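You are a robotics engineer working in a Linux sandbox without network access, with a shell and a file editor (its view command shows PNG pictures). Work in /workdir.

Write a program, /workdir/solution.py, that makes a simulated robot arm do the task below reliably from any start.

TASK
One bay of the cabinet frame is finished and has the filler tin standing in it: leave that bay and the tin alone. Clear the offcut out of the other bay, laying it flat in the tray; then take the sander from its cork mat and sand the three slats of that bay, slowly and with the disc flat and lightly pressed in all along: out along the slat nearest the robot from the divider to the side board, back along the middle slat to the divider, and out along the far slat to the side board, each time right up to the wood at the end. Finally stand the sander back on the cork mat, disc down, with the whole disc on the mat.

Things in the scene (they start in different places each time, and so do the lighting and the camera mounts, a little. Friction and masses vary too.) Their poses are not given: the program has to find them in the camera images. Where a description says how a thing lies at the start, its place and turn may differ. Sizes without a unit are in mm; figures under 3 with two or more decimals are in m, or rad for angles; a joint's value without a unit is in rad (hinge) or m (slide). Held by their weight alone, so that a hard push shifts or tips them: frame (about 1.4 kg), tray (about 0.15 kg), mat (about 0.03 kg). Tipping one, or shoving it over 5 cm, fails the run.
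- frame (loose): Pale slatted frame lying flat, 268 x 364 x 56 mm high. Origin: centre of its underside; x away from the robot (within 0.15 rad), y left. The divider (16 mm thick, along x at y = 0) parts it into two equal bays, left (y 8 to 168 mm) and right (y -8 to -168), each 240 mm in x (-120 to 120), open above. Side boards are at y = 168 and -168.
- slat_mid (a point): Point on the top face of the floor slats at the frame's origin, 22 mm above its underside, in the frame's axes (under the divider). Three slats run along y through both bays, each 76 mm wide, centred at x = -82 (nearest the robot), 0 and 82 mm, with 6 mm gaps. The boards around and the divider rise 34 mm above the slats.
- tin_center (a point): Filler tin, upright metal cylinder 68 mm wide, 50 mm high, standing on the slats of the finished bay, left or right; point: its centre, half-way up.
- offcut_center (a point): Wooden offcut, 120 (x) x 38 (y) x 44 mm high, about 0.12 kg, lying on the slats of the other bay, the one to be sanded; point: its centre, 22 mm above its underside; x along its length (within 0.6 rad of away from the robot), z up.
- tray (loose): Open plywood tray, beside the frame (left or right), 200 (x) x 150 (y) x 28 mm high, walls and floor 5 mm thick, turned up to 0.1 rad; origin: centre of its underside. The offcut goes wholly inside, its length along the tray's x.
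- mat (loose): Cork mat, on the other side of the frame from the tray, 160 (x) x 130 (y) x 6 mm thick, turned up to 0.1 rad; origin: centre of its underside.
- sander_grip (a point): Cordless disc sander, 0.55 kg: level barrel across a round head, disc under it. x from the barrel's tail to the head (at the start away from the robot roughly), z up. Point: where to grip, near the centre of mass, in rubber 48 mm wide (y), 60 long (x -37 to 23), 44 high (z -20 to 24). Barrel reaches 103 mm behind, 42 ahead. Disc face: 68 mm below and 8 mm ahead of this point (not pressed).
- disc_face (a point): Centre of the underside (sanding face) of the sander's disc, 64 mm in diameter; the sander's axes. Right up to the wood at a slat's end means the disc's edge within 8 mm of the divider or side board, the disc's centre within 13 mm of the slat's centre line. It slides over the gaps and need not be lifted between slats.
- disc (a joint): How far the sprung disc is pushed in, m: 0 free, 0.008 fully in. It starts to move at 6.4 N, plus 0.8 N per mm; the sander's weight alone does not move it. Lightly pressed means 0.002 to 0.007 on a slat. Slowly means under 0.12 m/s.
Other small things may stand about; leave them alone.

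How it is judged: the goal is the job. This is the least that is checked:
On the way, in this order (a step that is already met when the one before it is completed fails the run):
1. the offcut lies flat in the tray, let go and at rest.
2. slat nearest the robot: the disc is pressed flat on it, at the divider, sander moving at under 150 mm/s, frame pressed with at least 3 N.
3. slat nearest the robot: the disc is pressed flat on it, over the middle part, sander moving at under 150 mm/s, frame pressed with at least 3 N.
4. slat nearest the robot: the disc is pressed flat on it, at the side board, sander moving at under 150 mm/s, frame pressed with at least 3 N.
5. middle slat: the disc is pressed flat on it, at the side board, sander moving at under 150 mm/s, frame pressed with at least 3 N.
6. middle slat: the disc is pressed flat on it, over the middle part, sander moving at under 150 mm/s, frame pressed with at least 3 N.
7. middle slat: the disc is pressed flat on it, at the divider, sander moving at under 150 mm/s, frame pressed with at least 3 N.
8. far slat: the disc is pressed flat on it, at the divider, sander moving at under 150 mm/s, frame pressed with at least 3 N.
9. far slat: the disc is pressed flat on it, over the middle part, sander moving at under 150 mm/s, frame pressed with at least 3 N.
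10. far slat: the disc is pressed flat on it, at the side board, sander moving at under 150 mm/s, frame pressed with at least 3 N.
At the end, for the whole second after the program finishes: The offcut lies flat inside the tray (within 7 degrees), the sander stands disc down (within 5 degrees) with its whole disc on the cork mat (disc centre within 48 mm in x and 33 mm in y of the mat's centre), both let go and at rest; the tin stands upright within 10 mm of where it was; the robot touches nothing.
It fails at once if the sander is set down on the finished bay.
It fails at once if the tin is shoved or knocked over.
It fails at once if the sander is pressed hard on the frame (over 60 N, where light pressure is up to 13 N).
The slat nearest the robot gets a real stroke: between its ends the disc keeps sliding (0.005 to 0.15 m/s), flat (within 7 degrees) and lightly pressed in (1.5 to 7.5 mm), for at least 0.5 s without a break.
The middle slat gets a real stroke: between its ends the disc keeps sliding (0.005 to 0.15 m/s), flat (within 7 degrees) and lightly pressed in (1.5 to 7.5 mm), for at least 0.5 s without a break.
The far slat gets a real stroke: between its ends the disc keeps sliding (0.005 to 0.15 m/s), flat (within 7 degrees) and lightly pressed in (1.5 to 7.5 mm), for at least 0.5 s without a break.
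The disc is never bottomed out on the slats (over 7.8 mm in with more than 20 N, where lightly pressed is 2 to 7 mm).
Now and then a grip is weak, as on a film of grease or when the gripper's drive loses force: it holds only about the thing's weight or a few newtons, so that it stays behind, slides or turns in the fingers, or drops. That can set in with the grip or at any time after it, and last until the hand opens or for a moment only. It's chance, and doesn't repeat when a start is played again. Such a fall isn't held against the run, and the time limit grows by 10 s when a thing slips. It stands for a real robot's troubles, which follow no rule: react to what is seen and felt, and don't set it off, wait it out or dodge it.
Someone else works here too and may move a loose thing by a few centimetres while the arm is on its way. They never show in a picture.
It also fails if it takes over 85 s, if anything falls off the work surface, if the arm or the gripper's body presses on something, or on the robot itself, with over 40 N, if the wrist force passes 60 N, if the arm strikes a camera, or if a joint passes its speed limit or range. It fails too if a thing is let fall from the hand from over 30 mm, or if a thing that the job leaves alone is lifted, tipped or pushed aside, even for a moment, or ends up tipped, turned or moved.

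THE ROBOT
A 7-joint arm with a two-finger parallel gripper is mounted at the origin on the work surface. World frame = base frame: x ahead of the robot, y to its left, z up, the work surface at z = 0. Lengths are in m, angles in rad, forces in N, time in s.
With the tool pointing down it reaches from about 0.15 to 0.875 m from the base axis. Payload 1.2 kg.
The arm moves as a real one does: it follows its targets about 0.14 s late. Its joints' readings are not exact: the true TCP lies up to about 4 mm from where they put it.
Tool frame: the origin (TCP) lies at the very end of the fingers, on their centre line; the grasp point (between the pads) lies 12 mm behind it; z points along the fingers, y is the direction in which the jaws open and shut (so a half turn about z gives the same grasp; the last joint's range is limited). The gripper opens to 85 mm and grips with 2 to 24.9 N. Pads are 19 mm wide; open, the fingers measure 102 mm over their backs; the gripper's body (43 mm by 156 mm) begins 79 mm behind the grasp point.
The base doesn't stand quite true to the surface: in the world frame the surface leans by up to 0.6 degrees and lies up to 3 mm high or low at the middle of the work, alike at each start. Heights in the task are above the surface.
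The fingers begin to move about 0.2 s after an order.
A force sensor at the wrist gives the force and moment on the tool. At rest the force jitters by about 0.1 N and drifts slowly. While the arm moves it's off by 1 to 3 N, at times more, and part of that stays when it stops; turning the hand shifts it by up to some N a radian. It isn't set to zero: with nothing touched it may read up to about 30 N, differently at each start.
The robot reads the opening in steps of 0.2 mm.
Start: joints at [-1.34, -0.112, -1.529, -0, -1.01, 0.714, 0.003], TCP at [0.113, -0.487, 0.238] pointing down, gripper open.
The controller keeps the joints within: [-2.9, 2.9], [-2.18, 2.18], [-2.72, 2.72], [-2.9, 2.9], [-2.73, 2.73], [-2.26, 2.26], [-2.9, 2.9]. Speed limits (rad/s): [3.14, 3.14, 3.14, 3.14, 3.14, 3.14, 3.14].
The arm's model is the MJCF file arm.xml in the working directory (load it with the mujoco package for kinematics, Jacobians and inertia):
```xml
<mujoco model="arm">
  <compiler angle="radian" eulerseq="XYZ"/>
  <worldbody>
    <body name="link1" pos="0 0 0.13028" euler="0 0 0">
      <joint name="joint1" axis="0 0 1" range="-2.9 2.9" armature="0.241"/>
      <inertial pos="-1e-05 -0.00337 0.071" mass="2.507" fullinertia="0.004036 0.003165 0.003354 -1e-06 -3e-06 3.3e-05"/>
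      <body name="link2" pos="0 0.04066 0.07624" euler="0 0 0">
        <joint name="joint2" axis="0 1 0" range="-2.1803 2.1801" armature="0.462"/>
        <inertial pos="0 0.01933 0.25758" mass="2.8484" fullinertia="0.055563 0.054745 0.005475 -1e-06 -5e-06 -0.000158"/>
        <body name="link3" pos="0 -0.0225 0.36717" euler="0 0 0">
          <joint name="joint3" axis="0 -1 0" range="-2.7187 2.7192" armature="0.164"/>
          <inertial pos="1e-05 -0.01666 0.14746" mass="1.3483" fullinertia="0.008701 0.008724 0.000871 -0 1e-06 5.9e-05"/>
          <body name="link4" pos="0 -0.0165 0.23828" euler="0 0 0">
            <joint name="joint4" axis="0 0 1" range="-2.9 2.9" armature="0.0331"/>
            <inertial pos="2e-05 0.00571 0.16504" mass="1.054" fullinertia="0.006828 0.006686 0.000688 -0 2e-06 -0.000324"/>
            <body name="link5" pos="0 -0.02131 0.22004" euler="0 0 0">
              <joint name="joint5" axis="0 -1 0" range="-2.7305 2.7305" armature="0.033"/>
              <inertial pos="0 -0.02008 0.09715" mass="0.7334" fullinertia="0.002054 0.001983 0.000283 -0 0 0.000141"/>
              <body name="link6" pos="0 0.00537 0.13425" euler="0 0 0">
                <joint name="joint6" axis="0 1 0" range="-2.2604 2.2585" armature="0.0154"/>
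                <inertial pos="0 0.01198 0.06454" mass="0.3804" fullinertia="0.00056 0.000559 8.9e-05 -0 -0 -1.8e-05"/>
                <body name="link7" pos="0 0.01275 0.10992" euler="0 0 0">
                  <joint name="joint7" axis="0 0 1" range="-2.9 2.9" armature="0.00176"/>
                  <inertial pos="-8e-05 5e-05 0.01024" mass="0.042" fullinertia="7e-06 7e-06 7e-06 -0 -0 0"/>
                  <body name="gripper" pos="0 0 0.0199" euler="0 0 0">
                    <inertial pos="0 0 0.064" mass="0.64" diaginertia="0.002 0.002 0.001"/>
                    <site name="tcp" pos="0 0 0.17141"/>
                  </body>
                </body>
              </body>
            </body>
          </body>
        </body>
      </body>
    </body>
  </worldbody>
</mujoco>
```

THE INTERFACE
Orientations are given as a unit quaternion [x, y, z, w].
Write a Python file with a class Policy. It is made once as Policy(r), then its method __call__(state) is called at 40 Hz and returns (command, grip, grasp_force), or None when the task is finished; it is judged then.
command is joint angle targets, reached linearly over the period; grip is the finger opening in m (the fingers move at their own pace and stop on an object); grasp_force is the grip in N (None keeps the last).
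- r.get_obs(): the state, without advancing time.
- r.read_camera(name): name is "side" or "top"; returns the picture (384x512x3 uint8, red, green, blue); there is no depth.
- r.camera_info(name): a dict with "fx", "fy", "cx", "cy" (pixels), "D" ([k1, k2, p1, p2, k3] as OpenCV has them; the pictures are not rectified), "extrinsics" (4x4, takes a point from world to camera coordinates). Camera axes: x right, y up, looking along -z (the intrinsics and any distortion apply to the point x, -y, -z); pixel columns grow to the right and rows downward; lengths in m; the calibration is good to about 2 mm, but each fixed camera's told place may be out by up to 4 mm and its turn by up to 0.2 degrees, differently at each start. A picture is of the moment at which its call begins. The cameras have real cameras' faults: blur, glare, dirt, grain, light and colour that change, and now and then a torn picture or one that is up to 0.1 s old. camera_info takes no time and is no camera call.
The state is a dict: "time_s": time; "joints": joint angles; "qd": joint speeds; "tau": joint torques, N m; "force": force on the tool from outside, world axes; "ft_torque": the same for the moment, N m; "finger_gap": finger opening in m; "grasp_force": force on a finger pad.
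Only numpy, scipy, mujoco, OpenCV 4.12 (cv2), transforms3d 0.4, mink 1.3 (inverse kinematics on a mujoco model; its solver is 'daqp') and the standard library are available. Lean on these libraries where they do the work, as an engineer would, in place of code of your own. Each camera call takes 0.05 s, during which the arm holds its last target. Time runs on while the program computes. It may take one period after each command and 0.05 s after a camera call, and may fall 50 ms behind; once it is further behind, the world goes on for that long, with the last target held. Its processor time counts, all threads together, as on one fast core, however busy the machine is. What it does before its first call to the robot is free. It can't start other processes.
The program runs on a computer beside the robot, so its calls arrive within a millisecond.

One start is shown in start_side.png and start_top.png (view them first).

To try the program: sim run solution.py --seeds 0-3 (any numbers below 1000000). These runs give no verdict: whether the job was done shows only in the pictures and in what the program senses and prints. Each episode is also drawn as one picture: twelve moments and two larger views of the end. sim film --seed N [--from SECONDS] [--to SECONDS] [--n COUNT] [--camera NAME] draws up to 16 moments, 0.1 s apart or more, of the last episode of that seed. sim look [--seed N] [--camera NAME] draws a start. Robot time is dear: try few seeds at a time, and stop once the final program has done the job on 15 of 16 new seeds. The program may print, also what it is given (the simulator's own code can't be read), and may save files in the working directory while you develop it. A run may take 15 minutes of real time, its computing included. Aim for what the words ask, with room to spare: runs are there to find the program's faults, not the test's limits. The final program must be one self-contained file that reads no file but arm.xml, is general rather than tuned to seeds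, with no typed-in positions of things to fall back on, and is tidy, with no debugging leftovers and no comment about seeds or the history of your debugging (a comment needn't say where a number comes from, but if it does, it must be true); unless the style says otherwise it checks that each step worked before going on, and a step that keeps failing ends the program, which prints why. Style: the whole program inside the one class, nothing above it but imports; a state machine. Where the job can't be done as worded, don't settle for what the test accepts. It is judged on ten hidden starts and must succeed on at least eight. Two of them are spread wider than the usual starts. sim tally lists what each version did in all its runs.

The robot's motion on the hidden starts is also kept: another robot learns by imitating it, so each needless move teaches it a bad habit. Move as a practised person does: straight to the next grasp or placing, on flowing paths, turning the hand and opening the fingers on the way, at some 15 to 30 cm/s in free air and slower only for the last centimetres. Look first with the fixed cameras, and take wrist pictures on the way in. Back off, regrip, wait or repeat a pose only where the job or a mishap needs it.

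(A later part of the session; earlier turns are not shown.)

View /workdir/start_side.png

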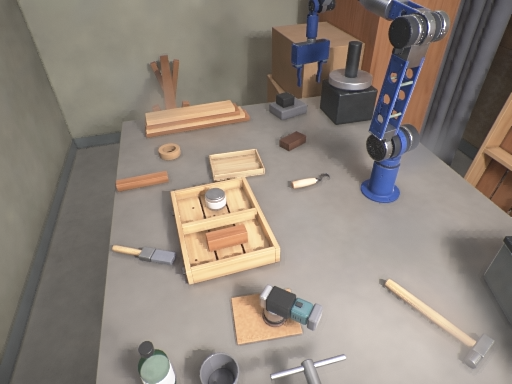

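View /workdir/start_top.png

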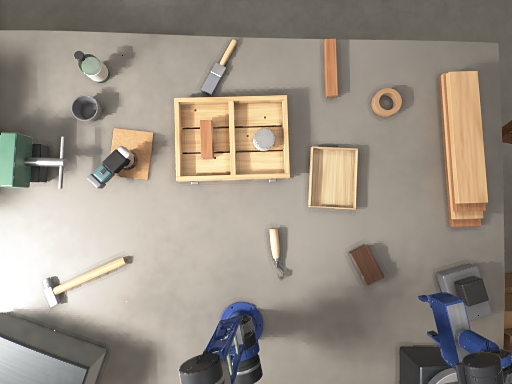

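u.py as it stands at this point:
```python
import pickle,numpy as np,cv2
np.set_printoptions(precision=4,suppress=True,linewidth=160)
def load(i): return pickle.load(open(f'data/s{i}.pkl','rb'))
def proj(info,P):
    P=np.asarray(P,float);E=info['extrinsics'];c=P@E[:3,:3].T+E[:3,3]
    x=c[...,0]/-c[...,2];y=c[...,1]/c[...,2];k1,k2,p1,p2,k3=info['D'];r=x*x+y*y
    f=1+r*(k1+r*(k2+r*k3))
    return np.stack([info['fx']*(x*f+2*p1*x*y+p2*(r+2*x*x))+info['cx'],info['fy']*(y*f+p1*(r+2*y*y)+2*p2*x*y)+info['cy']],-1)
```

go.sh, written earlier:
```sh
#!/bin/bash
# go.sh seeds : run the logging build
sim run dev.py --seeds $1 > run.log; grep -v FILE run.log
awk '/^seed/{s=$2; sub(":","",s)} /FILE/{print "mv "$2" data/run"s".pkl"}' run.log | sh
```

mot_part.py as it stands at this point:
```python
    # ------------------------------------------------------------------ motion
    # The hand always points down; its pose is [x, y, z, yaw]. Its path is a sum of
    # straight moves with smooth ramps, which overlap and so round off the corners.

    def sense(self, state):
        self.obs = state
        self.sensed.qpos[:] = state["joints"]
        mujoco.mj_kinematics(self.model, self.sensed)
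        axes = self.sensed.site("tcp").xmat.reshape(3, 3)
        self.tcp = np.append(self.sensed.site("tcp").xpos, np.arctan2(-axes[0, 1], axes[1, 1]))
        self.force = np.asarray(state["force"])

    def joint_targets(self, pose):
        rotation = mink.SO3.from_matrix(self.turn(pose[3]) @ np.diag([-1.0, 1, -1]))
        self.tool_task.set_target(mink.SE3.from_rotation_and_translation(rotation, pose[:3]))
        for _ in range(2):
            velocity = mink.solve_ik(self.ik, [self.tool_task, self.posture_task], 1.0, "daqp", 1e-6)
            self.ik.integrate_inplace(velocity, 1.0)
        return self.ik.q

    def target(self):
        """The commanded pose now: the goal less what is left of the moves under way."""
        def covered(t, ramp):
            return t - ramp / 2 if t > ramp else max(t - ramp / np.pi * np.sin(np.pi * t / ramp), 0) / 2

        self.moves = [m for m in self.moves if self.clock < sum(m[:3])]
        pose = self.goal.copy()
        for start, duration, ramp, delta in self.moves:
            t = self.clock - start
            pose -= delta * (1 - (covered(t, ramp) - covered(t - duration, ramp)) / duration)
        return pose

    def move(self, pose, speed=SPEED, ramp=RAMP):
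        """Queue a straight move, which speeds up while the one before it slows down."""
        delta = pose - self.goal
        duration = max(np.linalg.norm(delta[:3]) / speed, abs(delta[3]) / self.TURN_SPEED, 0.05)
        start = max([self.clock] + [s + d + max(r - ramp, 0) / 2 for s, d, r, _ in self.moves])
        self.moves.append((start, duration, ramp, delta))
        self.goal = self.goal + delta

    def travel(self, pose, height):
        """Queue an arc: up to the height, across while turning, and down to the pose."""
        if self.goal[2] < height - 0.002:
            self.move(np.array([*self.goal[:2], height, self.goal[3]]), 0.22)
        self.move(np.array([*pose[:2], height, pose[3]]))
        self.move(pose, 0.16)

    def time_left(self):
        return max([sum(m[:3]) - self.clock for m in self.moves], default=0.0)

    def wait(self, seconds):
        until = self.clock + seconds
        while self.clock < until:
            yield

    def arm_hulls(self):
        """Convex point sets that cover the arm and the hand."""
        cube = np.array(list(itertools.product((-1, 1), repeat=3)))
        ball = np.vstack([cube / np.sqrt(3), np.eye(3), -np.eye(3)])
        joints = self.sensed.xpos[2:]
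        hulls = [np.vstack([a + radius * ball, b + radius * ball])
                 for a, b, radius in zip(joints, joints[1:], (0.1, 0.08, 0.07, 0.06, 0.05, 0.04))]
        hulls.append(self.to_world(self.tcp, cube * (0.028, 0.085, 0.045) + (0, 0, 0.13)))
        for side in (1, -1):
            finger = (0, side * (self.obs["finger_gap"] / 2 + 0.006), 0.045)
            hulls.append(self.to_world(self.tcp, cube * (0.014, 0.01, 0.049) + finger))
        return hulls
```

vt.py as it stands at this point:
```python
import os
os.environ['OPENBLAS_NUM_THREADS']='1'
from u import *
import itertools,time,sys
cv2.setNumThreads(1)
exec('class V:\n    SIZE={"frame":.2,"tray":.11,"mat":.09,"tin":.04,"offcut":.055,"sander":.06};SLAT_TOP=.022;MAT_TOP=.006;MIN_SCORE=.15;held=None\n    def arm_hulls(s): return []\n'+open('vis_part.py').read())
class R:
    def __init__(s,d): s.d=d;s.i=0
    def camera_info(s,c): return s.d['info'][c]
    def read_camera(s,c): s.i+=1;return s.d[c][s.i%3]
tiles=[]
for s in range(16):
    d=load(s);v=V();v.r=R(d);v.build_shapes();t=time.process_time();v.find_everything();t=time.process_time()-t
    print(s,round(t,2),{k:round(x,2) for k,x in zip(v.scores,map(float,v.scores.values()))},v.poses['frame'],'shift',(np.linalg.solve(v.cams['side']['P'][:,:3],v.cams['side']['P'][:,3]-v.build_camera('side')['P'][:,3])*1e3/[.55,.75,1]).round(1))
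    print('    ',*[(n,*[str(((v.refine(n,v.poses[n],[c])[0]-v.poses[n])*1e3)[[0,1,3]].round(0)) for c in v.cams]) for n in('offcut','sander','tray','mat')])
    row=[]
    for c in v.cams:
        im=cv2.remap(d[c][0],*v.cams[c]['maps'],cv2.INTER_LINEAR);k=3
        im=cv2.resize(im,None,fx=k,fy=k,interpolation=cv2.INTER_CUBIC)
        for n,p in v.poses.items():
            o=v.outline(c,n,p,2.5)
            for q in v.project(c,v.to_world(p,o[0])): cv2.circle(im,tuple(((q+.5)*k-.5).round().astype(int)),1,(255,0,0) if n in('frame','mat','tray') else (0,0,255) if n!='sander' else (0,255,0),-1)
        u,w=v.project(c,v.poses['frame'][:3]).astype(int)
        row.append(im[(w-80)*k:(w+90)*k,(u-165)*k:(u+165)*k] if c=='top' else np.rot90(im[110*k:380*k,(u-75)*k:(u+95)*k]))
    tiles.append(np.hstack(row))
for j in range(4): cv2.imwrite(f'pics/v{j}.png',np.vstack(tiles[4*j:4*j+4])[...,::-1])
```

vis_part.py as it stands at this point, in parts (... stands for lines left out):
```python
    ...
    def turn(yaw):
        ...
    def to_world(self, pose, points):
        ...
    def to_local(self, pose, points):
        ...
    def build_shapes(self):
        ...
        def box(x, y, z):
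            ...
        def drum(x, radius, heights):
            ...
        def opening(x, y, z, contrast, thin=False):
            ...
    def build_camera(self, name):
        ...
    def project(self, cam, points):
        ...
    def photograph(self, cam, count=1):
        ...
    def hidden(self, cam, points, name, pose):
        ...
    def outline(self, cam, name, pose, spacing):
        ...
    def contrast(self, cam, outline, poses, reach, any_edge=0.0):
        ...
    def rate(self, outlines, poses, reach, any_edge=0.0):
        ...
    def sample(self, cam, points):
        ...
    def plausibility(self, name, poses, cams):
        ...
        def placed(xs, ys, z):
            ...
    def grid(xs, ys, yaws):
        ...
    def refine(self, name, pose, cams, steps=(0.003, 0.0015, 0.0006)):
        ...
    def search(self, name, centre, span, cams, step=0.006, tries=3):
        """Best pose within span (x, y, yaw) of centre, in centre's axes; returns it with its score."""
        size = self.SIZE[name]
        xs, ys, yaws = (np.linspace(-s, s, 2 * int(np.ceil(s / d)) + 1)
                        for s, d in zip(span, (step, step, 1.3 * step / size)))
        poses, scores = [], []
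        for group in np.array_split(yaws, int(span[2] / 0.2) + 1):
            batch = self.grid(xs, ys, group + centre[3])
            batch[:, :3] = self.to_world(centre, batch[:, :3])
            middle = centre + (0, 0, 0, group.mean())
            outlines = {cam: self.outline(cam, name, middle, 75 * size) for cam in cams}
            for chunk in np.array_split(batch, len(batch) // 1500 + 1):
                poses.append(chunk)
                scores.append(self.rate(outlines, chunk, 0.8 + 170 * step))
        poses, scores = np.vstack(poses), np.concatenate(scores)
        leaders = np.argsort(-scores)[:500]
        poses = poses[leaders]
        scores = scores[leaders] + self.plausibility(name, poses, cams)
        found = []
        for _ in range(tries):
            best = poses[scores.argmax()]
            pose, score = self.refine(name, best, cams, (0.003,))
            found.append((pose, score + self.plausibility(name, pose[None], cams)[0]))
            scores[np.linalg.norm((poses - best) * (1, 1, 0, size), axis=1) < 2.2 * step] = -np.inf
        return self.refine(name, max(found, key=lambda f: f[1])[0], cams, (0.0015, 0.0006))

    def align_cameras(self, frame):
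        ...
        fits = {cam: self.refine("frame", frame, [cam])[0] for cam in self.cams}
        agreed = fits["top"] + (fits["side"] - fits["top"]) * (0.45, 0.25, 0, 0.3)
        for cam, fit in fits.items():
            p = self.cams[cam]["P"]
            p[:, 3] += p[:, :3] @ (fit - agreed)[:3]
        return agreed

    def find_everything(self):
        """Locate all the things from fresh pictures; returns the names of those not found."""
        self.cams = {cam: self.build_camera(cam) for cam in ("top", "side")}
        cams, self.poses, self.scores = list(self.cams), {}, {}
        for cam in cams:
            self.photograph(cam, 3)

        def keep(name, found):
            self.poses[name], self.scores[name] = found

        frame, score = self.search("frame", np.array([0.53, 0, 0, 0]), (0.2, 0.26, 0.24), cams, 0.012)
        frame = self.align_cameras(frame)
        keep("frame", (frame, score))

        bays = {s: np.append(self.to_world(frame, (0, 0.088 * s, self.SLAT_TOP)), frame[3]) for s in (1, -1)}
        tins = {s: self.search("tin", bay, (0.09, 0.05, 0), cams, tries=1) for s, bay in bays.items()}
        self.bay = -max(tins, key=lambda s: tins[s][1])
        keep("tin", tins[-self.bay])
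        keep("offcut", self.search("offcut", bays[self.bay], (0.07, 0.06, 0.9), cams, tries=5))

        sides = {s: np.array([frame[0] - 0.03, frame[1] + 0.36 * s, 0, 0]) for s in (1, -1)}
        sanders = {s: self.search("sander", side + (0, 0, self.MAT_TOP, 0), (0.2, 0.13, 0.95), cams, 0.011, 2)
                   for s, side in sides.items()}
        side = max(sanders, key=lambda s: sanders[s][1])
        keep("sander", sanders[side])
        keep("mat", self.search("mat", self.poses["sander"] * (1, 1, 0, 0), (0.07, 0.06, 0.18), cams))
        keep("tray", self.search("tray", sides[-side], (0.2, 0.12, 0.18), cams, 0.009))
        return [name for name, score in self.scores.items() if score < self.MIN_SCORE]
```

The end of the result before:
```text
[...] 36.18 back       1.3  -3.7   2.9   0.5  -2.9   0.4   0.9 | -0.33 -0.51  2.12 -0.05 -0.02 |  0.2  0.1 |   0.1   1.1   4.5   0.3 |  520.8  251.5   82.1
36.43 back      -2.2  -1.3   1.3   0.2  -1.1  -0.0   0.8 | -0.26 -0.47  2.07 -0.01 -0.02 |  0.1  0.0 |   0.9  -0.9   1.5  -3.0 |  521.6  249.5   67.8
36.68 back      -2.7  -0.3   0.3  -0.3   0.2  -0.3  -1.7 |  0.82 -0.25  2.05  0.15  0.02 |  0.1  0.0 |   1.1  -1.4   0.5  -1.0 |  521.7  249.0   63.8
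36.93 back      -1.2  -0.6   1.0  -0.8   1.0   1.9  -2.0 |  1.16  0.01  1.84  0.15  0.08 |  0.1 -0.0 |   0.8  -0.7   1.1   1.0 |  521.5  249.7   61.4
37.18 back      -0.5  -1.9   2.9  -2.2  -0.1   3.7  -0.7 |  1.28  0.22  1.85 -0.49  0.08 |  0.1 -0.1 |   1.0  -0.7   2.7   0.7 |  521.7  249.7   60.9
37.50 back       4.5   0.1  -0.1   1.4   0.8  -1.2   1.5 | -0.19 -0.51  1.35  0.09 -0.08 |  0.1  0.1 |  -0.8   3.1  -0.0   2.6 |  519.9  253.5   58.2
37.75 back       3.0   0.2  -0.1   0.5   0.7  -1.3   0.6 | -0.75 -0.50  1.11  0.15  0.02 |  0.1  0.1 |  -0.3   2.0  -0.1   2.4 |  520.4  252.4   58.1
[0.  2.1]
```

```bash
cd /workdir; cat > head_part.py <<'E'
import collections
import itertools
import time

import cv2
import mink
import mujoco
import numpy as np


class Policy:
    """Clears the offcut out of the unfinished bay, sands its slats and puts the sander back.

    A state machine: each state is a generator method that yields once per control
    period and returns the name of the next state, or None to end the program.
    """

    PERIOD = 0.025
    LAG_PERIODS = 6
    SPEED = 0.28
    TURN_SPEED = 1.3
    RAMP = 0.45
    GRIP_FORCE = 24.9
    MAX_SETBACKS = 4
    UP = np.array([0.0, 0.0, 1.0, 0.0])

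    SLAT_TOP = 0.022
    TRAY_FLOOR = 0.005
    MAT_TOP = 0.006
    CARRY_HEIGHT = 0.098                            # of a carried thing's underside: clears the tin
    WIDTH = {"offcut": 0.038, "sander": 0.048}
    TIP_HEIGHT = {"offcut": 0.013, "sander": 0.054}  # finger tips above the thing's underside

    DISC_AHEAD = 0.008
    DISC_AT_DIVIDER = 0.040                         # |y| of the disc's centre, its edge on the wood
    DISC_AT_SIDE = 0.136
    END_GAP = 0.003
    LANES = (-0.079, 0.0, 0.079)                    # the outer two a little clear of the long boards
    PRESS_DEPTH = 0.0045
    PRESS_FORCE = 10.0
    DISC_STIFFNESS = 800.0

    MIN_SCORE = 0.18
    SIZE = {"frame": 0.2, "tray": 0.11, "mat": 0.09, "tin": 0.04, "offcut": 0.055, "sander": 0.06}

    def __init__(self, r):
        cv2.setNumThreads(1)
        self.r = r
        self.build_shapes()
        self.model = mujoco.MjModel.from_xml_path("arm.xml")
        self.sensed = mujoco.MjData(self.model)
        self.ik = mink.Configuration(self.model)
        self.tool_task = mink.FrameTask("tcp", "site", position_cost=1.0, orientation_cost=0.5)
        self.posture_task = mink.PostureTask(self.model, cost=[0, 0, 0, 0.01, 0, 0.01, 0], gain=0.05)
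        self.forces = collections.deque(maxlen=24)
        self.sense(r.get_obs())
        self.ik.update(self.obs["joints"])
        self.posture_task.set_target(self.obs["joints"])
        self.goal, self.moves, self.clock = self.tcp.copy(), [], 0.0
        self.sent = collections.deque([self.tcp], maxlen=self.LAG_PERIODS + 1)
        self.trim, self.trim_gain = np.zeros(4), 0.0
        self.opening, self.thing, self.held = 0.085, "offcut", None
        self.lane, self.bay_error = 0, None
        self.setbacks = collections.Counter()
        self.state = "survey"
        self.machine = self.run()

    def __call__(self, state):
        self.sense(state)
        next(self.machine, None)
        if self.state is None:
            return None
        return self.advance(), self.opening, self.GRIP_FORCE

    def run(self):
        while self.state:
            self.state = yield from getattr(self, self.state)()

    def setback(self, why, next_state):
        """Report a step that failed; returns the state to go on with, or None if it keeps failing."""
        self.setbacks[self.thing] += 1
        given_up = self.setbacks[self.thing] > self.MAX_SETBACKS
        print(f"{self.obs['time_s']:.1f} s: {why}" + ("; giving up" if given_up else ""))
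        return None if given_up else next_state

E
cat > st_part.py <<'E'
    # ------------------------------------------------------------------ states

    def survey(self):
        missing = self.find_everything()
        yield
        return self.setback(f"cannot find the {', '.join(missing)}", "survey") if missing else "reach"

    def reach(self):
        """Go to the thing, looking on the way in whether it is still where it was."""
        name = self.thing
        height = self.poses[name][2] + self.solids[name][0][1][2] + 0.04
        grasp, opening = self.grasp_plan()
        self.cross(grasp, max(height, 0.1))
        yield from self.wait(min(0.5, self.time_left() - 0.6))
        self.opening = opening
        yield from self.wait(self.time_left() - 0.6)
        yield from self.glance("top", "side")
        if name == "offcut":
            yield from self.follow("frame")
        yield from self.follow(name)
        if name == "sander" and self.bay_error is None and not (yield from self.offcut_in_tray()):
            self.thing = "offcut"
            return self.setback("the offcut is not lying in the tray", "find_again")

        planned, (grasp, self.opening) = grasp, self.grasp_plan()
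        if np.abs(grasp - planned).max() > 0.004:
            self.cross(grasp, self.goal[2])
        self.move(grasp, 0.15)
        if (yield from self.finish(lambda: self.felt()[2] > 6)):
            self.halt()
            return self.setback(f"the fingers met something on the way down to the {name}", "find_again")
        return "grip"

    def grip(self):
        name = self.thing
        self.opening = 0.0
        yield from self.wait(0.2)
        self.empty_force = self.mean_force(4)
        yield from self.wait(1.0, lambda: self.obs["grasp_force"] > 0.6 * self.GRIP_FORCE)
        self.held_gap = self.obs["finger_gap"]
        if not -0.004 < self.held_gap - self.WIDTH[name] < 0.011:
            return self.setback(f"the fingers did not close on the {name}", "find_again")
        yield from self.glance("side")
        yield from self.follow(name, ["side"])
        self.held_gap = self.obs["finger_gap"]
        self.ahead = self.to_local(self.tcp, self.poses[name][:3])[0]
        self.dbg("grip", self.to_local(self.tcp, self.poses[name][:3]), self.held_gap)
        if abs(self.ahead) > {"offcut": 0.025, "sander": 0.012}[name]:
            return self.setback(f"the {name} is gripped too far from its middle", "find_again")
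        if self.obs["grasp_force"] < 0.5 * self.GRIP_FORCE:
            yield from self.let_go()
            return self.setback(f"the grip on the {name} is weak", "grip")
        self.held = name
        if name == "offcut":
            return "lay_offcut"
        return "enter_bay" if self.lane < len(self.LANES) else "stand_sander"

    def lay_offcut(self):
        if not (yield from self.carry("tray", lambda: self.hand_pose(self.poses["tray"], self.TRAY_FLOOR))):
            return self.setback("the offcut slipped out of the fingers", "find_again")
        place = self.hand_pose(self.poses["tray"], self.TRAY_FLOOR)
        landed = yield from self.set_down(place, 3.0)
        yield from self.let_go()
        if not landed:
            return self.setback("the offcut did not come down on the tray's floor", "find_again")
        self.thing = "sander"
        return "reach"

    def enter_bay(self):
        """Bring the disc down to just above the slat, near the end where the next stroke starts."""
        def entry():
            start, end = self.stroke_ends()
            return self.bay_pose(0.95 * self.LANES[self.lane], start + 0.014 * np.sign(end - start))

        if self.in_bay():
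            self.move(self.goal + 0.012 * self.UP, 0.1)
        elif not (yield from self.carry("frame", entry)):
            return self.setback("the sander slipped out of the fingers", "find_again")
        else:
            self.move(entry() + 0.04 * self.UP, 0.16)
        self.move(entry() + 0.012 * self.UP, 0.08)
        bumped = yield from self.finish(lambda: self.felt()[2] > 4.5 or self.lost())
        if self.lost():
            return self.setback("the sander slipped out of the fingers", "find_again")
        if bumped:
            self.halt()
            return self.setback("the disc touched down early", "regrip")
        return "feel_divider" if self.bay_error is None else "press"

    def feel_divider(self):
        """The cameras cannot place the slats' ends closely enough, so touch the divider once."""
        yield from self.wait(0.1)
        self.tare = self.mean_force(6)
        outward = self.turn(self.poses["frame"][3])[:, 1] * self.bay
        self.trim_gain = np.array([2.5, 2.5, 2.5, 0])
        self.move(self.goal - 0.032 * np.append(outward, 0), 0.02, 0.2)
        touched = yield from self.finish(lambda: (self.mean_force(3) - self.tare) @ outward > 2.2 or self.lost())
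        self.halt()
        error = self.disc_in_bay()[1] - self.DISC_AT_DIVIDER
        self.dbg("divider", error)
        if self.lost():
            return self.setback("the sander slipped out of the fingers", "find_again")
        if not touched or abs(error) > 0.013:
            return self.setback("the divider is not where it was seen", "regrip")
        self.bay_error = error
        return "press"

    def press(self):
        """Lower the disc on to the start of the stroke, noting the height at which it meets the slat."""
        start = self.bay_pose(self.LANES[self.lane], self.stroke_ends()[0])
        self.trim_gain = np.array([2.5, 2.5, 0, 0])
        self.tare = self.mean_force(12)
        self.move(start + 0.007 * self.UP, 0.03, 0.2)
        self.move(start - 0.016 * self.UP, 0.012, 0.2)
        touched = yield from self.finish(lambda: self.pressure(2) > 4.5 or self.lost())
        self.touch_height = self.tcp[2]
        self.dbg("touch", self.touch_height - start[2], self.tare - self.empty_force)
        self.goal, self.moves = self.target(), []
        if self.lost():
            return self.setback("the sander slipped out of the fingers", "find_again")
        if not touched or abs(self.touch_height - start[2]) > 0.009:
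            return self.setback("the disc did not meet the slat at the expected height", "regrip")
        self.move(np.array([*start[:2], self.touch_height - self.PRESS_DEPTH, start[3]]), 0.015, 0.2)
        self.trim_gain = np.array([3.0, 3.0, 3.5, 0])
        yield from self.wait(self.time_left() + 0.15)
        yield from self.glance("side")
        return "sand"

    def sand(self):
        """Stroke each remaining slat from end to end, sliding across from one to the next."""
        self.depth_error = 0.0
        while self.lane < len(self.LANES):
            for y in self.stroke_ends():
                trouble = yield from self.slide_to(self.LANES[self.lane], y)
                if trouble:
                    self.halt()
                    return self.setback(trouble, "regrip")
            self.lane += 1
        return "stand_sander"

    def regrip(self):
        """Stand the sander where it is, let it settle on its disc and take hold of it afresh."""
        self.trim_gain = 0.0
        if self.mean_force(4)[2] - self.empty_force[2] < -3:
            yield from self.creep_down(self.goal[2] - self.TIP_HEIGHT["sander"] + 0.008, 0.025, 4.0)
        yield from self.let_go()
        yield from self.glance("top", "side")
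        self.poses["sander"][2] = self.floor_under(self.poses["sander"])
        yield from self.follow("frame")
        yield from self.follow("sander")
        grasp, self.opening = self.grasp_plan()
        if self.scores["sander"] < self.MIN_SCORE or abs(self.to_local(self.tcp, grasp[:3])[1]) > 0.012:
            return "find_again"
        self.move(grasp, 0.06, 0.3)
        yield from self.finish()
        return "grip"

    def stand_sander(self):
        def place():
            return self.hand_pose(np.append(self.poses["mat"][:3], self.goal[3]), self.MAT_TOP, self.DISC_AHEAD)

        self.trim_gain = 0.0
        if not (yield from self.carry("mat", place)):
            return self.setback("the sander slipped out of the fingers", "find_again")
        yield from self.set_down(place(), 4.0)
        yield from self.let_go()
        self.move(self.goal + 0.075 * self.UP, 0.2)
        yield from self.wait(self.time_left() + 0.1)
        yield from self.glance("top", "side")
        yield from self.follow("sander")
        if self.scores["sander"] < self.MIN_SCORE or not self.sander_on_mat():
            return self.setback("the sander is not standing on the mat", "find_again")
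        print("done")
        return None

    def find_again(self):
        """After a mishap: open the hand, rise clear and find the thing wherever it now lies."""
        name = self.thing
        self.trim_gain = 0.0
        self.brake()
        if self.opening == 0:
            yield from self.let_go()
        self.move(np.array([*self.goal[:2], max(self.goal[2], 0.17), self.goal[3]]), 0.22)
        yield from self.wait(self.time_left())
        yield from self.glance("top", "side")
        last = self.poses[name]
        found = []
        for floor in (self.SLAT_TOP, 0.003):
            centre = np.array([*last[:2], floor, last[3]])
            found.append(self.at_once(self.search(name, centre, (0.13, 0.13, 1.6), list(self.cams), 0.008)))
        pose, score = max(found, key=lambda f: f[1] - 10 * abs(f[0][2] - self.floor_under(f[0])))
        self.dbg("again", found)
        if score < self.MIN_SCORE:
            return self.setback(f"cannot see the {name} lying where it can be gripped", "find_again")
        pose[2] = self.floor_under(pose)
        self.poses[name] = pose
        return "reach"

    # ------------------------------------------------------------------ steps within states

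    def carry(self, destination, place):
        """Take the held thing to above place(), checking on the destination; False if it is lost."""
        height = self.CARRY_HEIGHT + self.TIP_HEIGHT[self.held]
        self.cross(place(), height)
        if (yield from self.wait(self.time_left() - 0.65, self.lost)):
            return False
        yield from self.glance("top", "side")
        if (yield from self.follow(destination)):
            self.cross(place(), height)
        return not self.lost()

    def set_down(self, place, force):
        """Lower the held thing until it is felt to stand; False if it never does."""
        self.move(place + 0.03 * self.UP, 0.18)
        self.move(place + 0.005 * self.UP, 0.07)
        return (yield from self.creep_down(0.02, 0.018, force))

    def creep_down(self, distance, speed, force):
        self.move(self.goal - distance * self.UP, speed)
        landed = yield from self.finish(lambda: self.lost() or self.felt()[2] > force + 10 * self.speed())
        self.halt()
        self.dbg("landed", landed, self.tcp)
        return landed and not self.lost()

    def let_go(self):
        self.held = None
        self.opening = min(max(self.obs["finger_gap"], self.WIDTH[self.thing]) + 0.024, 0.085)
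        yield from self.wait(0.8, lambda: self.obs["finger_gap"] > self.opening - 0.014)

    def slide_to(self, x, y):
        """Slide the pressed disc to a point of the bay; returns what went wrong, if anything."""
        heading = np.array([x, y]) - self.disc_in_bay()
        distance = np.linalg.norm(heading)
        end = self.bay_pose(x, y)
        end[2] = self.goal[2]
        if distance > 0.01:
            self.move(end, 0.06, 0.35)
        deadline = self.clock + self.time_left() + 1.5
        while (np.array([x, y]) - self.disc_in_bay()) @ heading > 0.0015 * distance:
            # The height sets the pressure; the force reading, which wanders, may only trim it.
            surplus = (self.pressure(4) - self.PRESS_FORCE) / self.DISC_STIFFNESS
            self.depth_error = np.clip(self.depth_error + surplus * self.PERIOD, -0.0015, 0.0015)
            self.goal[2] = self.touch_height - self.PRESS_DEPTH + self.depth_error
            drag = np.linalg.norm((self.mean_force(3) - self.tare)[:2])
            if not 7.0 < self.pressure(8) < 16 or self.lost():
                return "the disc is no longer lightly pressed"
            if drag > 7.5 and np.linalg.norm((x, y) - self.disc_in_bay()) < 0.007:
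                break
            if drag > 11 or self.clock > deadline:
                return "the disc is blocked"
            yield
        self.dbg("corner", self.disc_in_bay(), self.pressure(4), self.touch_height - self.tcp[2])
        return None

    # ------------------------------------------------------------------ geometry and checks

    def grasp_plan(self):
        """The hand's pose and opening for gripping the thing, the fingers clear of the frame's boards."""
        name, frame = self.thing, self.poses["frame"]
        grasp = self.poses[name] + self.TIP_HEIGHT[name] * self.UP
        if name == "sander" or self.floor_under(grasp) != self.SLAT_TOP:
            return grasp, self.WIDTH[name] + 0.034
        gaps = np.arange(0.023, 0.0365, 0.001)
        room = []
        for side in (1, -1):
            backs = self.grid(side * (gaps + 0.014), (-0.01, 0.01), [0])[:, [1, 0, 2]]
            x, y, _ = np.abs(self.to_local(frame, self.to_world(grasp, backs))).T
            free = ((x < 0.12) & (y > 0.008) & (y < 0.168)).reshape(-1, 2).all(1)
            room.append(gaps[max(np.cumprod(free).sum() - 1, 0)])
        grasp[:3] = self.to_world(grasp, (0, (room[0] - room[1]) / 2, 0))
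        return grasp, sum(room)

    def hand_pose(self, pose, floor, point_ahead=0.0):
        """The hand's pose that stands the held thing on that floor, with a point of its axis at the pose."""
        offset = (-self.ahead - point_ahead, 0, floor + self.TIP_HEIGHT[self.thing])
        return np.append(self.to_world(pose, offset), pose[3])

    def bay_pose(self, x, y):
        """The hand's pose that stands the disc on the slats at frame x, y out from the divider's middle."""
        frame = self.poses["frame"]
        point = self.to_world(frame, (x, self.bay * (y + (self.bay_error or 0)), 0))
        return self.hand_pose(np.append(point, frame[3]), self.SLAT_TOP, self.DISC_AHEAD)

    def disc_in_bay(self):
        """Where the disc is now, in the coordinates of bay_pose."""
        disc = self.tcp[:3] + self.axes @ (-self.ahead - self.DISC_AHEAD, 0, self.TIP_HEIGHT["sander"])
        x, y, _ = self.to_local(self.poses["frame"], disc)
        return np.array([x, self.bay * y - (self.bay_error or 0)])

    def in_bay(self):
        x, y = self.disc_in_bay()
        return abs(x) < 0.12 and 0.008 < y < 0.168

    def stroke_ends(self):
        ends = (self.DISC_AT_DIVIDER + self.END_GAP, self.DISC_AT_SIDE - self.END_GAP)
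        return ends[::-1] if self.lane % 2 else ends

    def floor_under(self, pose):
        for name, floor in (("frame", self.SLAT_TOP), ("tray", self.TRAY_FLOOR), ("mat", self.MAT_TOP)):
            if (np.abs(self.to_local(self.poses[name], pose[:3])) < self.parts[name][0][0][-1])[:2].all():
                return floor
        return 0.0

    def offcut_in_tray(self):
        self.poses["offcut"][2] = self.floor_under(self.poses["offcut"])
        yield from self.follow("offcut")
        corners = self.to_world(self.poses["offcut"], self.parts["offcut"][0][0])
        inside = (np.abs(self.to_local(self.poses["tray"], corners))[:, :2] < (0.099, 0.074)).all()
        return inside and self.scores["offcut"] > 0.1

    def sander_on_mat(self):
        disc = self.to_world(self.poses["sander"], (self.DISC_AHEAD, 0, 0))
        return (np.abs(self.to_local(self.poses["mat"], disc))[:2] < (0.042, 0.027)).all()

    def lost(self):
        return self.obs["finger_gap"] < self.WIDTH[self.thing] - 0.008

    def mean_force(self, count):
        return np.mean(list(self.forces)[-count:], axis=0)

    def felt(self):
        """The force that has come on lately, which leaves out the sensor's slow drift."""
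        return self.mean_force(2) - np.median(list(self.forces)[:12], axis=0)

    def pressure(self, count):
        return self.mean_force(count)[2] - self.tare[2]

E
python - <<'E'
s=open('mot_part.py').read()
a=s.index('    def sense');b=s.index('    def target')
s=s[:a]+'''    def sense(self, state):
        self.obs, self.busy_since = state, time.process_time()
        self.sensed.qpos[:] = state["joints"]
        mujoco.mj_kinematics(self.model, self.sensed)
        self.axes = self.sensed.site("tcp").xmat.reshape(3, 3)
        self.tcp = np.append(self.sensed.site("tcp").xpos, np.arctan2(-self.axes[0, 1], self.axes[1, 1]))
        self.forces.append(np.array(state["force"]))

    def advance(self):
        """Step along the path and return the joint targets. The arm gives under load,
        so while trim_gain is set its measured error is fed back as a trim."""
        self.clock += self.PERIOD
        if self.held and not self.lost():
            offset = (self.ahead, 0, -self.TIP_HEIGHT[self.held])
            self.poses[self.held] = np.append(self.to_world(self.tcp, offset), self.tcp[3])
        if np.any(self.trim_gain):
            self.trim += self.trim_gain * self.PERIOD * (self.sent[0] - self.tcp)
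            self.trim = self.trim.clip(-0.014, 0.014)
        elif self.moves:
            self.trim *= 0.93
        self.sent.append(self.target())
        pose = self.sent[-1] + self.trim
        rotation = mink.SO3.from_matrix(self.turn(pose[3]) @ np.diag([-1.0, 1, -1]))
        self.tool_task.set_target(mink.SE3.from_rotation_and_translation(rotation, pose[:3]))
        for _ in range(2):
            velocity = mink.solve_ik(self.ik, [self.tool_task, self.posture_task], 1.0, "daqp", 1e-6)
            self.ik.integrate_inplace(velocity, 1.0)
        return self.ik.q

'''+s[b:]
a=s.index('    def travel');b=s.index('    def arm_hulls')
s=s[:a]+'''    def cross(self, pose, height):
        """Queue a rise to the height and a move across, turning on the way, to above the pose."""
        if self.goal[2] < height - 0.002:
            self.move(np.array([*self.goal[:2], height, self.goal[3]]), 0.22)
        self.move(np.array([*pose[:2], height, pose[3]]))

    def halt(self):
        """On contact: drop the rest of the path and go back to where the lagging arm has got to."""
        self.goal, self.moves = self.sent[1].copy(), []

    def brake(self):
        """Drop the rest of the path and slow down smoothly."""
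        self.target()
        moves, self.moves = self.moves, []
        for start, duration, ramp, delta in moves:
            share = np.clip((self.clock - start) / duration, 0, 1)
            self.goal = self.goal - (1 - share) * delta
            if share > 0:
                self.moves.append((start, share * duration, ramp, share * delta))

    def speed(self):
        return np.linalg.norm((self.sent[1] - self.sent[0])[:3]) / self.PERIOD

    def time_left(self):
        return max([sum(m[:3]) - self.clock for m in self.moves], default=0.0)

    def wait(self, seconds, stop=None):
        """Let the time pass; returns True as soon as stop() holds."""
        until = self.clock + seconds
        while self.clock < until:
            if stop and stop():
                return True
            yield
        return False

    def finish(self, stop=None):
        return self.wait(self.time_left(), stop)

'''+s[b:]
open('mot_part.py','w').write(s)

s=open('vis_part.py').read()
s=s.replace('''len(batch) // 1500 + 1):
''','''len(batch) // 400 + 1):
                yield from self.breathe()
''').replace('''            best = poses[scores.argmax()]
''','''            yield from self.breathe()
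            best = poses[scores.argmax()]
''')
a=s.index('    def find_everything')
tail=s[a:].replace('self.search(','find(').replace(', cams, ',', ').replace(', cams))','))').replace('''        def keep(''','''        def find(name, centre, span, step=0.006, tries=3):
            return self.at_once(self.search(name, centre, span, cams, step, tries))

        def keep(''')
s=s[:a]+tail+'''
    def glance(self, *cams):
        """Take pictures on the move. The target is held during each, so it is sent a period ahead first."""
        for cam in cams:
            self.clock += self.PERIOD
            yield
            self.photograph(cam)
            self.clock += self.PERIOD
            yield

    def follow(self, name, cams=("top", "side")):
        """Check a thing against the latest pictures; if it has been moved, update it and return True."""
        def merit(found):
            return found[1] + self.plausibility(name, found[0][None], cams)[0]

        old = self.poses[name]
        here = self.refine(name, old, cams, (0.002,))
        swing = 0.5 if name in self.WIDTH else 0.19
        best = yield from self.search(name, old, (0.056, 0.056, swing), cams, 0.008, 2)
        shift = np.linalg.norm((best[0] - old) * (1, 1, 0, self.SIZE[name]))
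        moved = shift > 0.007 and best[1] > self.MIN_SCORE and merit(best) > merit(here) + 0.07
        self.dbg("follow", name, moved, best[0] - old, np.array([here[1], best[1], merit(here), merit(best)]))
        self.scores[name] = here[1]
        if moved:
            self.poses[name], self.scores[name] = best
        return moved

    def breathe(self):
        """Hand control back if this period's computing time is used up."""
        if time.process_time() - self.busy_since > 0.6 * self.PERIOD:
            yield

    @staticmethod
    def at_once(steps):
        """Run a generator to its result without letting control periods pass."""
        try:
            while True:
                next(steps)
        except StopIteration as end:
            return end.value
'''
open('vis_part.py','w').write(s)
E
cat > build.sh <<'E'
cat head_part.py st_part.py mot_part.py vis_part.py > full.py; cat full.py dev_tail.py > dev.py; grep -v 'self.dbg(' full.py > solution.py
E
cat > n.py <<'E'
from u import *
import sys
np.set_printoptions(precision=3)
for s in sys.argv[1:]:
    d=pickle.load(open(f'data/run{s}.pkl','rb'));print('== seed',s,'bay',d['bay'])
    for n in d['notes']: print('  ',*[round(x,4) if isinstance(x,float) else x for x in n])
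E
sh build.sh; ./go.sh 2-5; python n.py 2 3 4 5; python pl.py 2
```

View /workdir/pics/p2.png

```text
seed 2: ran (34.94 s, 0.42 s of it while the program computed)
  peaks (forces smoothed over 0.04 s; joint_speed as a share of its limit): {'wrist_N': 7.97, 'joint_speed': 0.24}; upsets: ['tray was moved 19 mm at 6.6 s']
  printed:
    done
seed 3: ran (34.6 s, 0.5 s of it while the program computed)
  peaks (forces smoothed over 0.04 s; joint_speed as a share of its limit): {'wrist_N': 8.48, 'joint_speed': 0.3}; upsets: ['tray was moved 25 mm at 1.6 s']
  printed:
    done
seed 4: ran (34.03 s, 0.5 s of it while the program computed)
  peaks (forces smoothed over 0.04 s; joint_speed as a share of its limit): {'wrist_N': 8.98, 'joint_speed': 0.34}
  printed:
    done
seed 5: ran (34.8 s, 0.5 s of it while the program computed)
  peaks (forces smoothed over 0.04 s; joint_speed as a share of its limit): {'wrist_N': 7.21, 'joint_speed': 0.27}
  printed:
    done
seed 2 drawn, picture: /workdir/pics/film_22_2.png
seed 3 drawn, picture: /workdir/pics/film_22_3.png
seed 4 drawn, picture: /workdir/pics/film_22_4.png
seed 5 drawn, picture: /workdir/pics/film_22_5.png
4 run
== seed 2 bay 1
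   3.48 follow frame False [ 0.001 -0.001  0.     0.   ] [0.448 0.449 0.448 0.449]
   3.51 follow offcut False [0. 0. 0. 0.] [0.596 0.596 0.899 0.899]
   5.06 follow offcut False [ 0.001 -0.001  0.     0.   ] [0.577 0.586 0.734 0.741]
   5.06 grip [-0.001  0.    -0.013] 0.0379
   6.91 follow tray True [ 0.016 -0.011  0.     0.005] [0.154 0.317 0.154 0.317]
   8.26 landed True [ 0.478 -0.241  0.02  -0.084]
   11.68 follow sander False [-0.001 -0.002  0.    -0.015] [0.346 0.349 0.346 0.349]
   11.71 follow offcut False [0.001 0.002 0.    0.005] [0.688 0.69  0.967 0.976]
   13.31 follow sander False [ 0.    -0.006  0.    -0.05 ] [0.255 0.262 0.255 0.262]
   13.31 grip [-0.001 -0.001 -0.054] 0.0478
   14.83 follow frame False [0. 0. 0. 0.] [0.501 0.501 0.501 0.501]
   17.36 divider -0.0015
   18.56 touch 0.0016 [-0.061  1.347 -5.524]
   20.31 corner [-0.079  0.044] 9.3832 0.0032
   22.08 corner [-0.078  0.132] 8.6968 0.0027
   23.73 corner [-0.001  0.133] 9.6059 0.0038
   25.75 corner [-0.     0.044] 10.3009 0.0041
   27.4 corner [0.078 0.044] 9.3897 0.0034
   29.27 corner [0.079 0.132] 9.8223 0.0039
   30.6 follow mat False [ 0.001 -0.001  0.    -0.007] [0.484 0.491 0.484 0.491]
   32.1 landed True [ 0.488  0.435  0.06  -0.094]
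   33.64 follow sander False [-0.001 -0.002  0.    -0.025] [0.345 0.357 0.345 0.357]
== seed 3 bay -1
   2.63 follow frame False [0. 0. 0. 0.] [0.488 0.488 0.488 0.488]
   2.66 follow offcut False [ 0.    -0.001  0.     0.   ] [0.526 0.532 0.67  0.664]
   4.21 follow offcut True [0.002 0.019 0.    0.377] [0.432 0.428 0.507 0.604]
   4.21 grip [-0.006  0.017 -0.013] 0.0379
   5.46 follow tray False [-0.017  0.018  0.    -0.017] [0.067 0.147 0.067 0.147]
   6.83 landed True [ 0.505 -0.435  0.02  -0.064]
   10.28 follow sander False [ 0.    -0.001  0.     0.   ] [0.55  0.538 0.55  0.538]
   10.31 follow offcut False [ 0.001 -0.005  0.     0.011] [0.642 0.642 0.789 0.787]
   11.91 follow sander False [-0.003 -0.002  0.    -0.025] [0.548 0.526 0.548 0.526]
   11.91 grip [-0.001 -0.001 -0.054] 0.0478
   13.86 follow frame False [0.001 0.    0.    0.003] [0.46  0.461 0.46  0.461]
   16.33 divider -0.0013
   17.43 touch 0.0024 [ 0.077 -1.402 -4.466]
   19.03 corner [-0.079  0.044] 9.7483 0.0036
   20.81 corner [-0.075  0.132] 8.3063 0.0019
   22.41 corner [-0.     0.132] 9.058 0.0025
   24.33 corner [0.    0.044] 9.8552 0.0043
   26.07 corner [0.078 0.046] 8.7174 0.0036
   28.04 corner [0.079 0.132] 10.8198 0.0046
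   30.22 follow mat False [ 0.001 -0.001  0.     0.007] [0.587 0.587 0.587 0.587]
   31.72 landed True [0.428 0.243 0.061 0.02 ]
   33.24 follow sander False [-0.001 -0.003  0.     0.01 ] [0.344 0.348 0.344 0.348]
== seed 4 bay -1
   2.48 follow frame False [0. 0. 0. 0.] [0.492 0.492 0.492 0.492]
   2.51 follow offcut False [ 0.001  0.003  0.    -0.038] [0.415 0.415 0.541 0.546]
   4.06 follow offcut False [0.    0.004 0.    0.065] [0.347 0.36  0.387 0.397]
   4.06 grip [ 0.001 -0.001 -0.013] 0.0379
   6.03 follow tray False [-0.002  0.     0.     0.   ] [0.432 0.432 0.432 0.432]
   7.56 landed True [ 0.458  0.26   0.016 -0.032]
   11.06 follow sander False [-0.002  0.003  0.    -0.233] [0.173 0.177 0.173 0.177]
   11.08 follow offcut False [ 0.003 -0.003  0.     0.011] [0.75  0.753 1.148 1.151]
   12.68 follow sander False [-0.     0.003  0.     0.057] [0.327 0.321 0.327 0.321]
   12.68 grip [-0.     0.001 -0.054] 0.0478
   14.28 follow frame False [0. 0. 0. 0.] [0.501 0.501 0.501 0.501]
   16.68 divider 0.0002
   18.06 touch -0.0012 [-0.626 -1.691 -5.048]
   19.36 corner [-0.078  0.042] 9.59 0.0038
   21.18 corner [-0.077  0.132] 9.1346 0.0026
   22.83 corner [-0.001  0.13 ] 9.3639 0.0032
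   24.73 corner [-0.001  0.044] 10.22 0.0046
   26.47 corner [0.078 0.045] 9.3221 0.0039
   28.39 corner [0.079 0.132] 10.3929 0.0044
   29.62 follow mat False [ 0.    -0.001  0.     0.007] [0.364 0.364 0.364 0.364]
   31.12 landed True [ 0.498 -0.44   0.06  -0.082]
   32.67 follow sander False [-0.    -0.002  0.    -0.052] [0.49  0.507 0.49  0.507]
== seed 5 bay 1
   3.55 follow frame False [0. 0. 0. 0.] [0.418 0.418 0.418 0.418]
   3.58 follow offcut False [0.    0.    0.    0.011] [0.62  0.617 0.918 0.914]
   5.12 follow offcut False [ 0.004  0.01   0.    -0.252] [0.443 0.418 0.571 0.558]
   5.12 grip [-0.001  0.    -0.013] 0.0379
   6.4 follow tray False [0. 0. 0. 0.] [0.254 0.254 0.254 0.254]
   7.9 landed True [0.501 0.442 0.017 0.085]
   11.07 follow sander False [-0.001  0.     0.     0.003] [0.3   0.291 0.3   0.291]
   11.1 follow offcut False [-0.001 -0.002  0.     0.016] [0.768 0.773 1.165 1.171]
   12.7 follow sander False [0.001 0.005 0.    0.182] [0.428 0.449 0.428 0.449]
   12.7 grip [ 0.    -0.001 -0.054] 0.0478
   14.4 follow frame False [0.    0.    0.    0.003] [0.418 0.419 0.418 0.419]
   16.68 divider 0.0012
   17.9 touch 0.0006 [-0.119  1.002 -5.628]
   19.3 corner [-0.079  0.044] 9.9516 0.0032
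   21.2 corner [-0.079  0.132] 10.3038 0.0043
   22.88 corner [-0.001  0.132] 9.5528 0.0043
   24.8 corner [0.    0.044] 10.0563 0.0046
   26.52 corner [0.078 0.043] 9.3119 0.0041
   28.42 corner [0.08  0.132] 9.4832 0.0039
   30.57 follow mat False [-0.001 -0.002  0.     0.017] [0.489 0.485 0.489 0.485]
   31.92 landed True [ 0.448 -0.204  0.062 -0.001]
   33.44 follow sander False [0.006 0.002 0.    0.003] [0.369 0.37  0.369 0.37 ]
```

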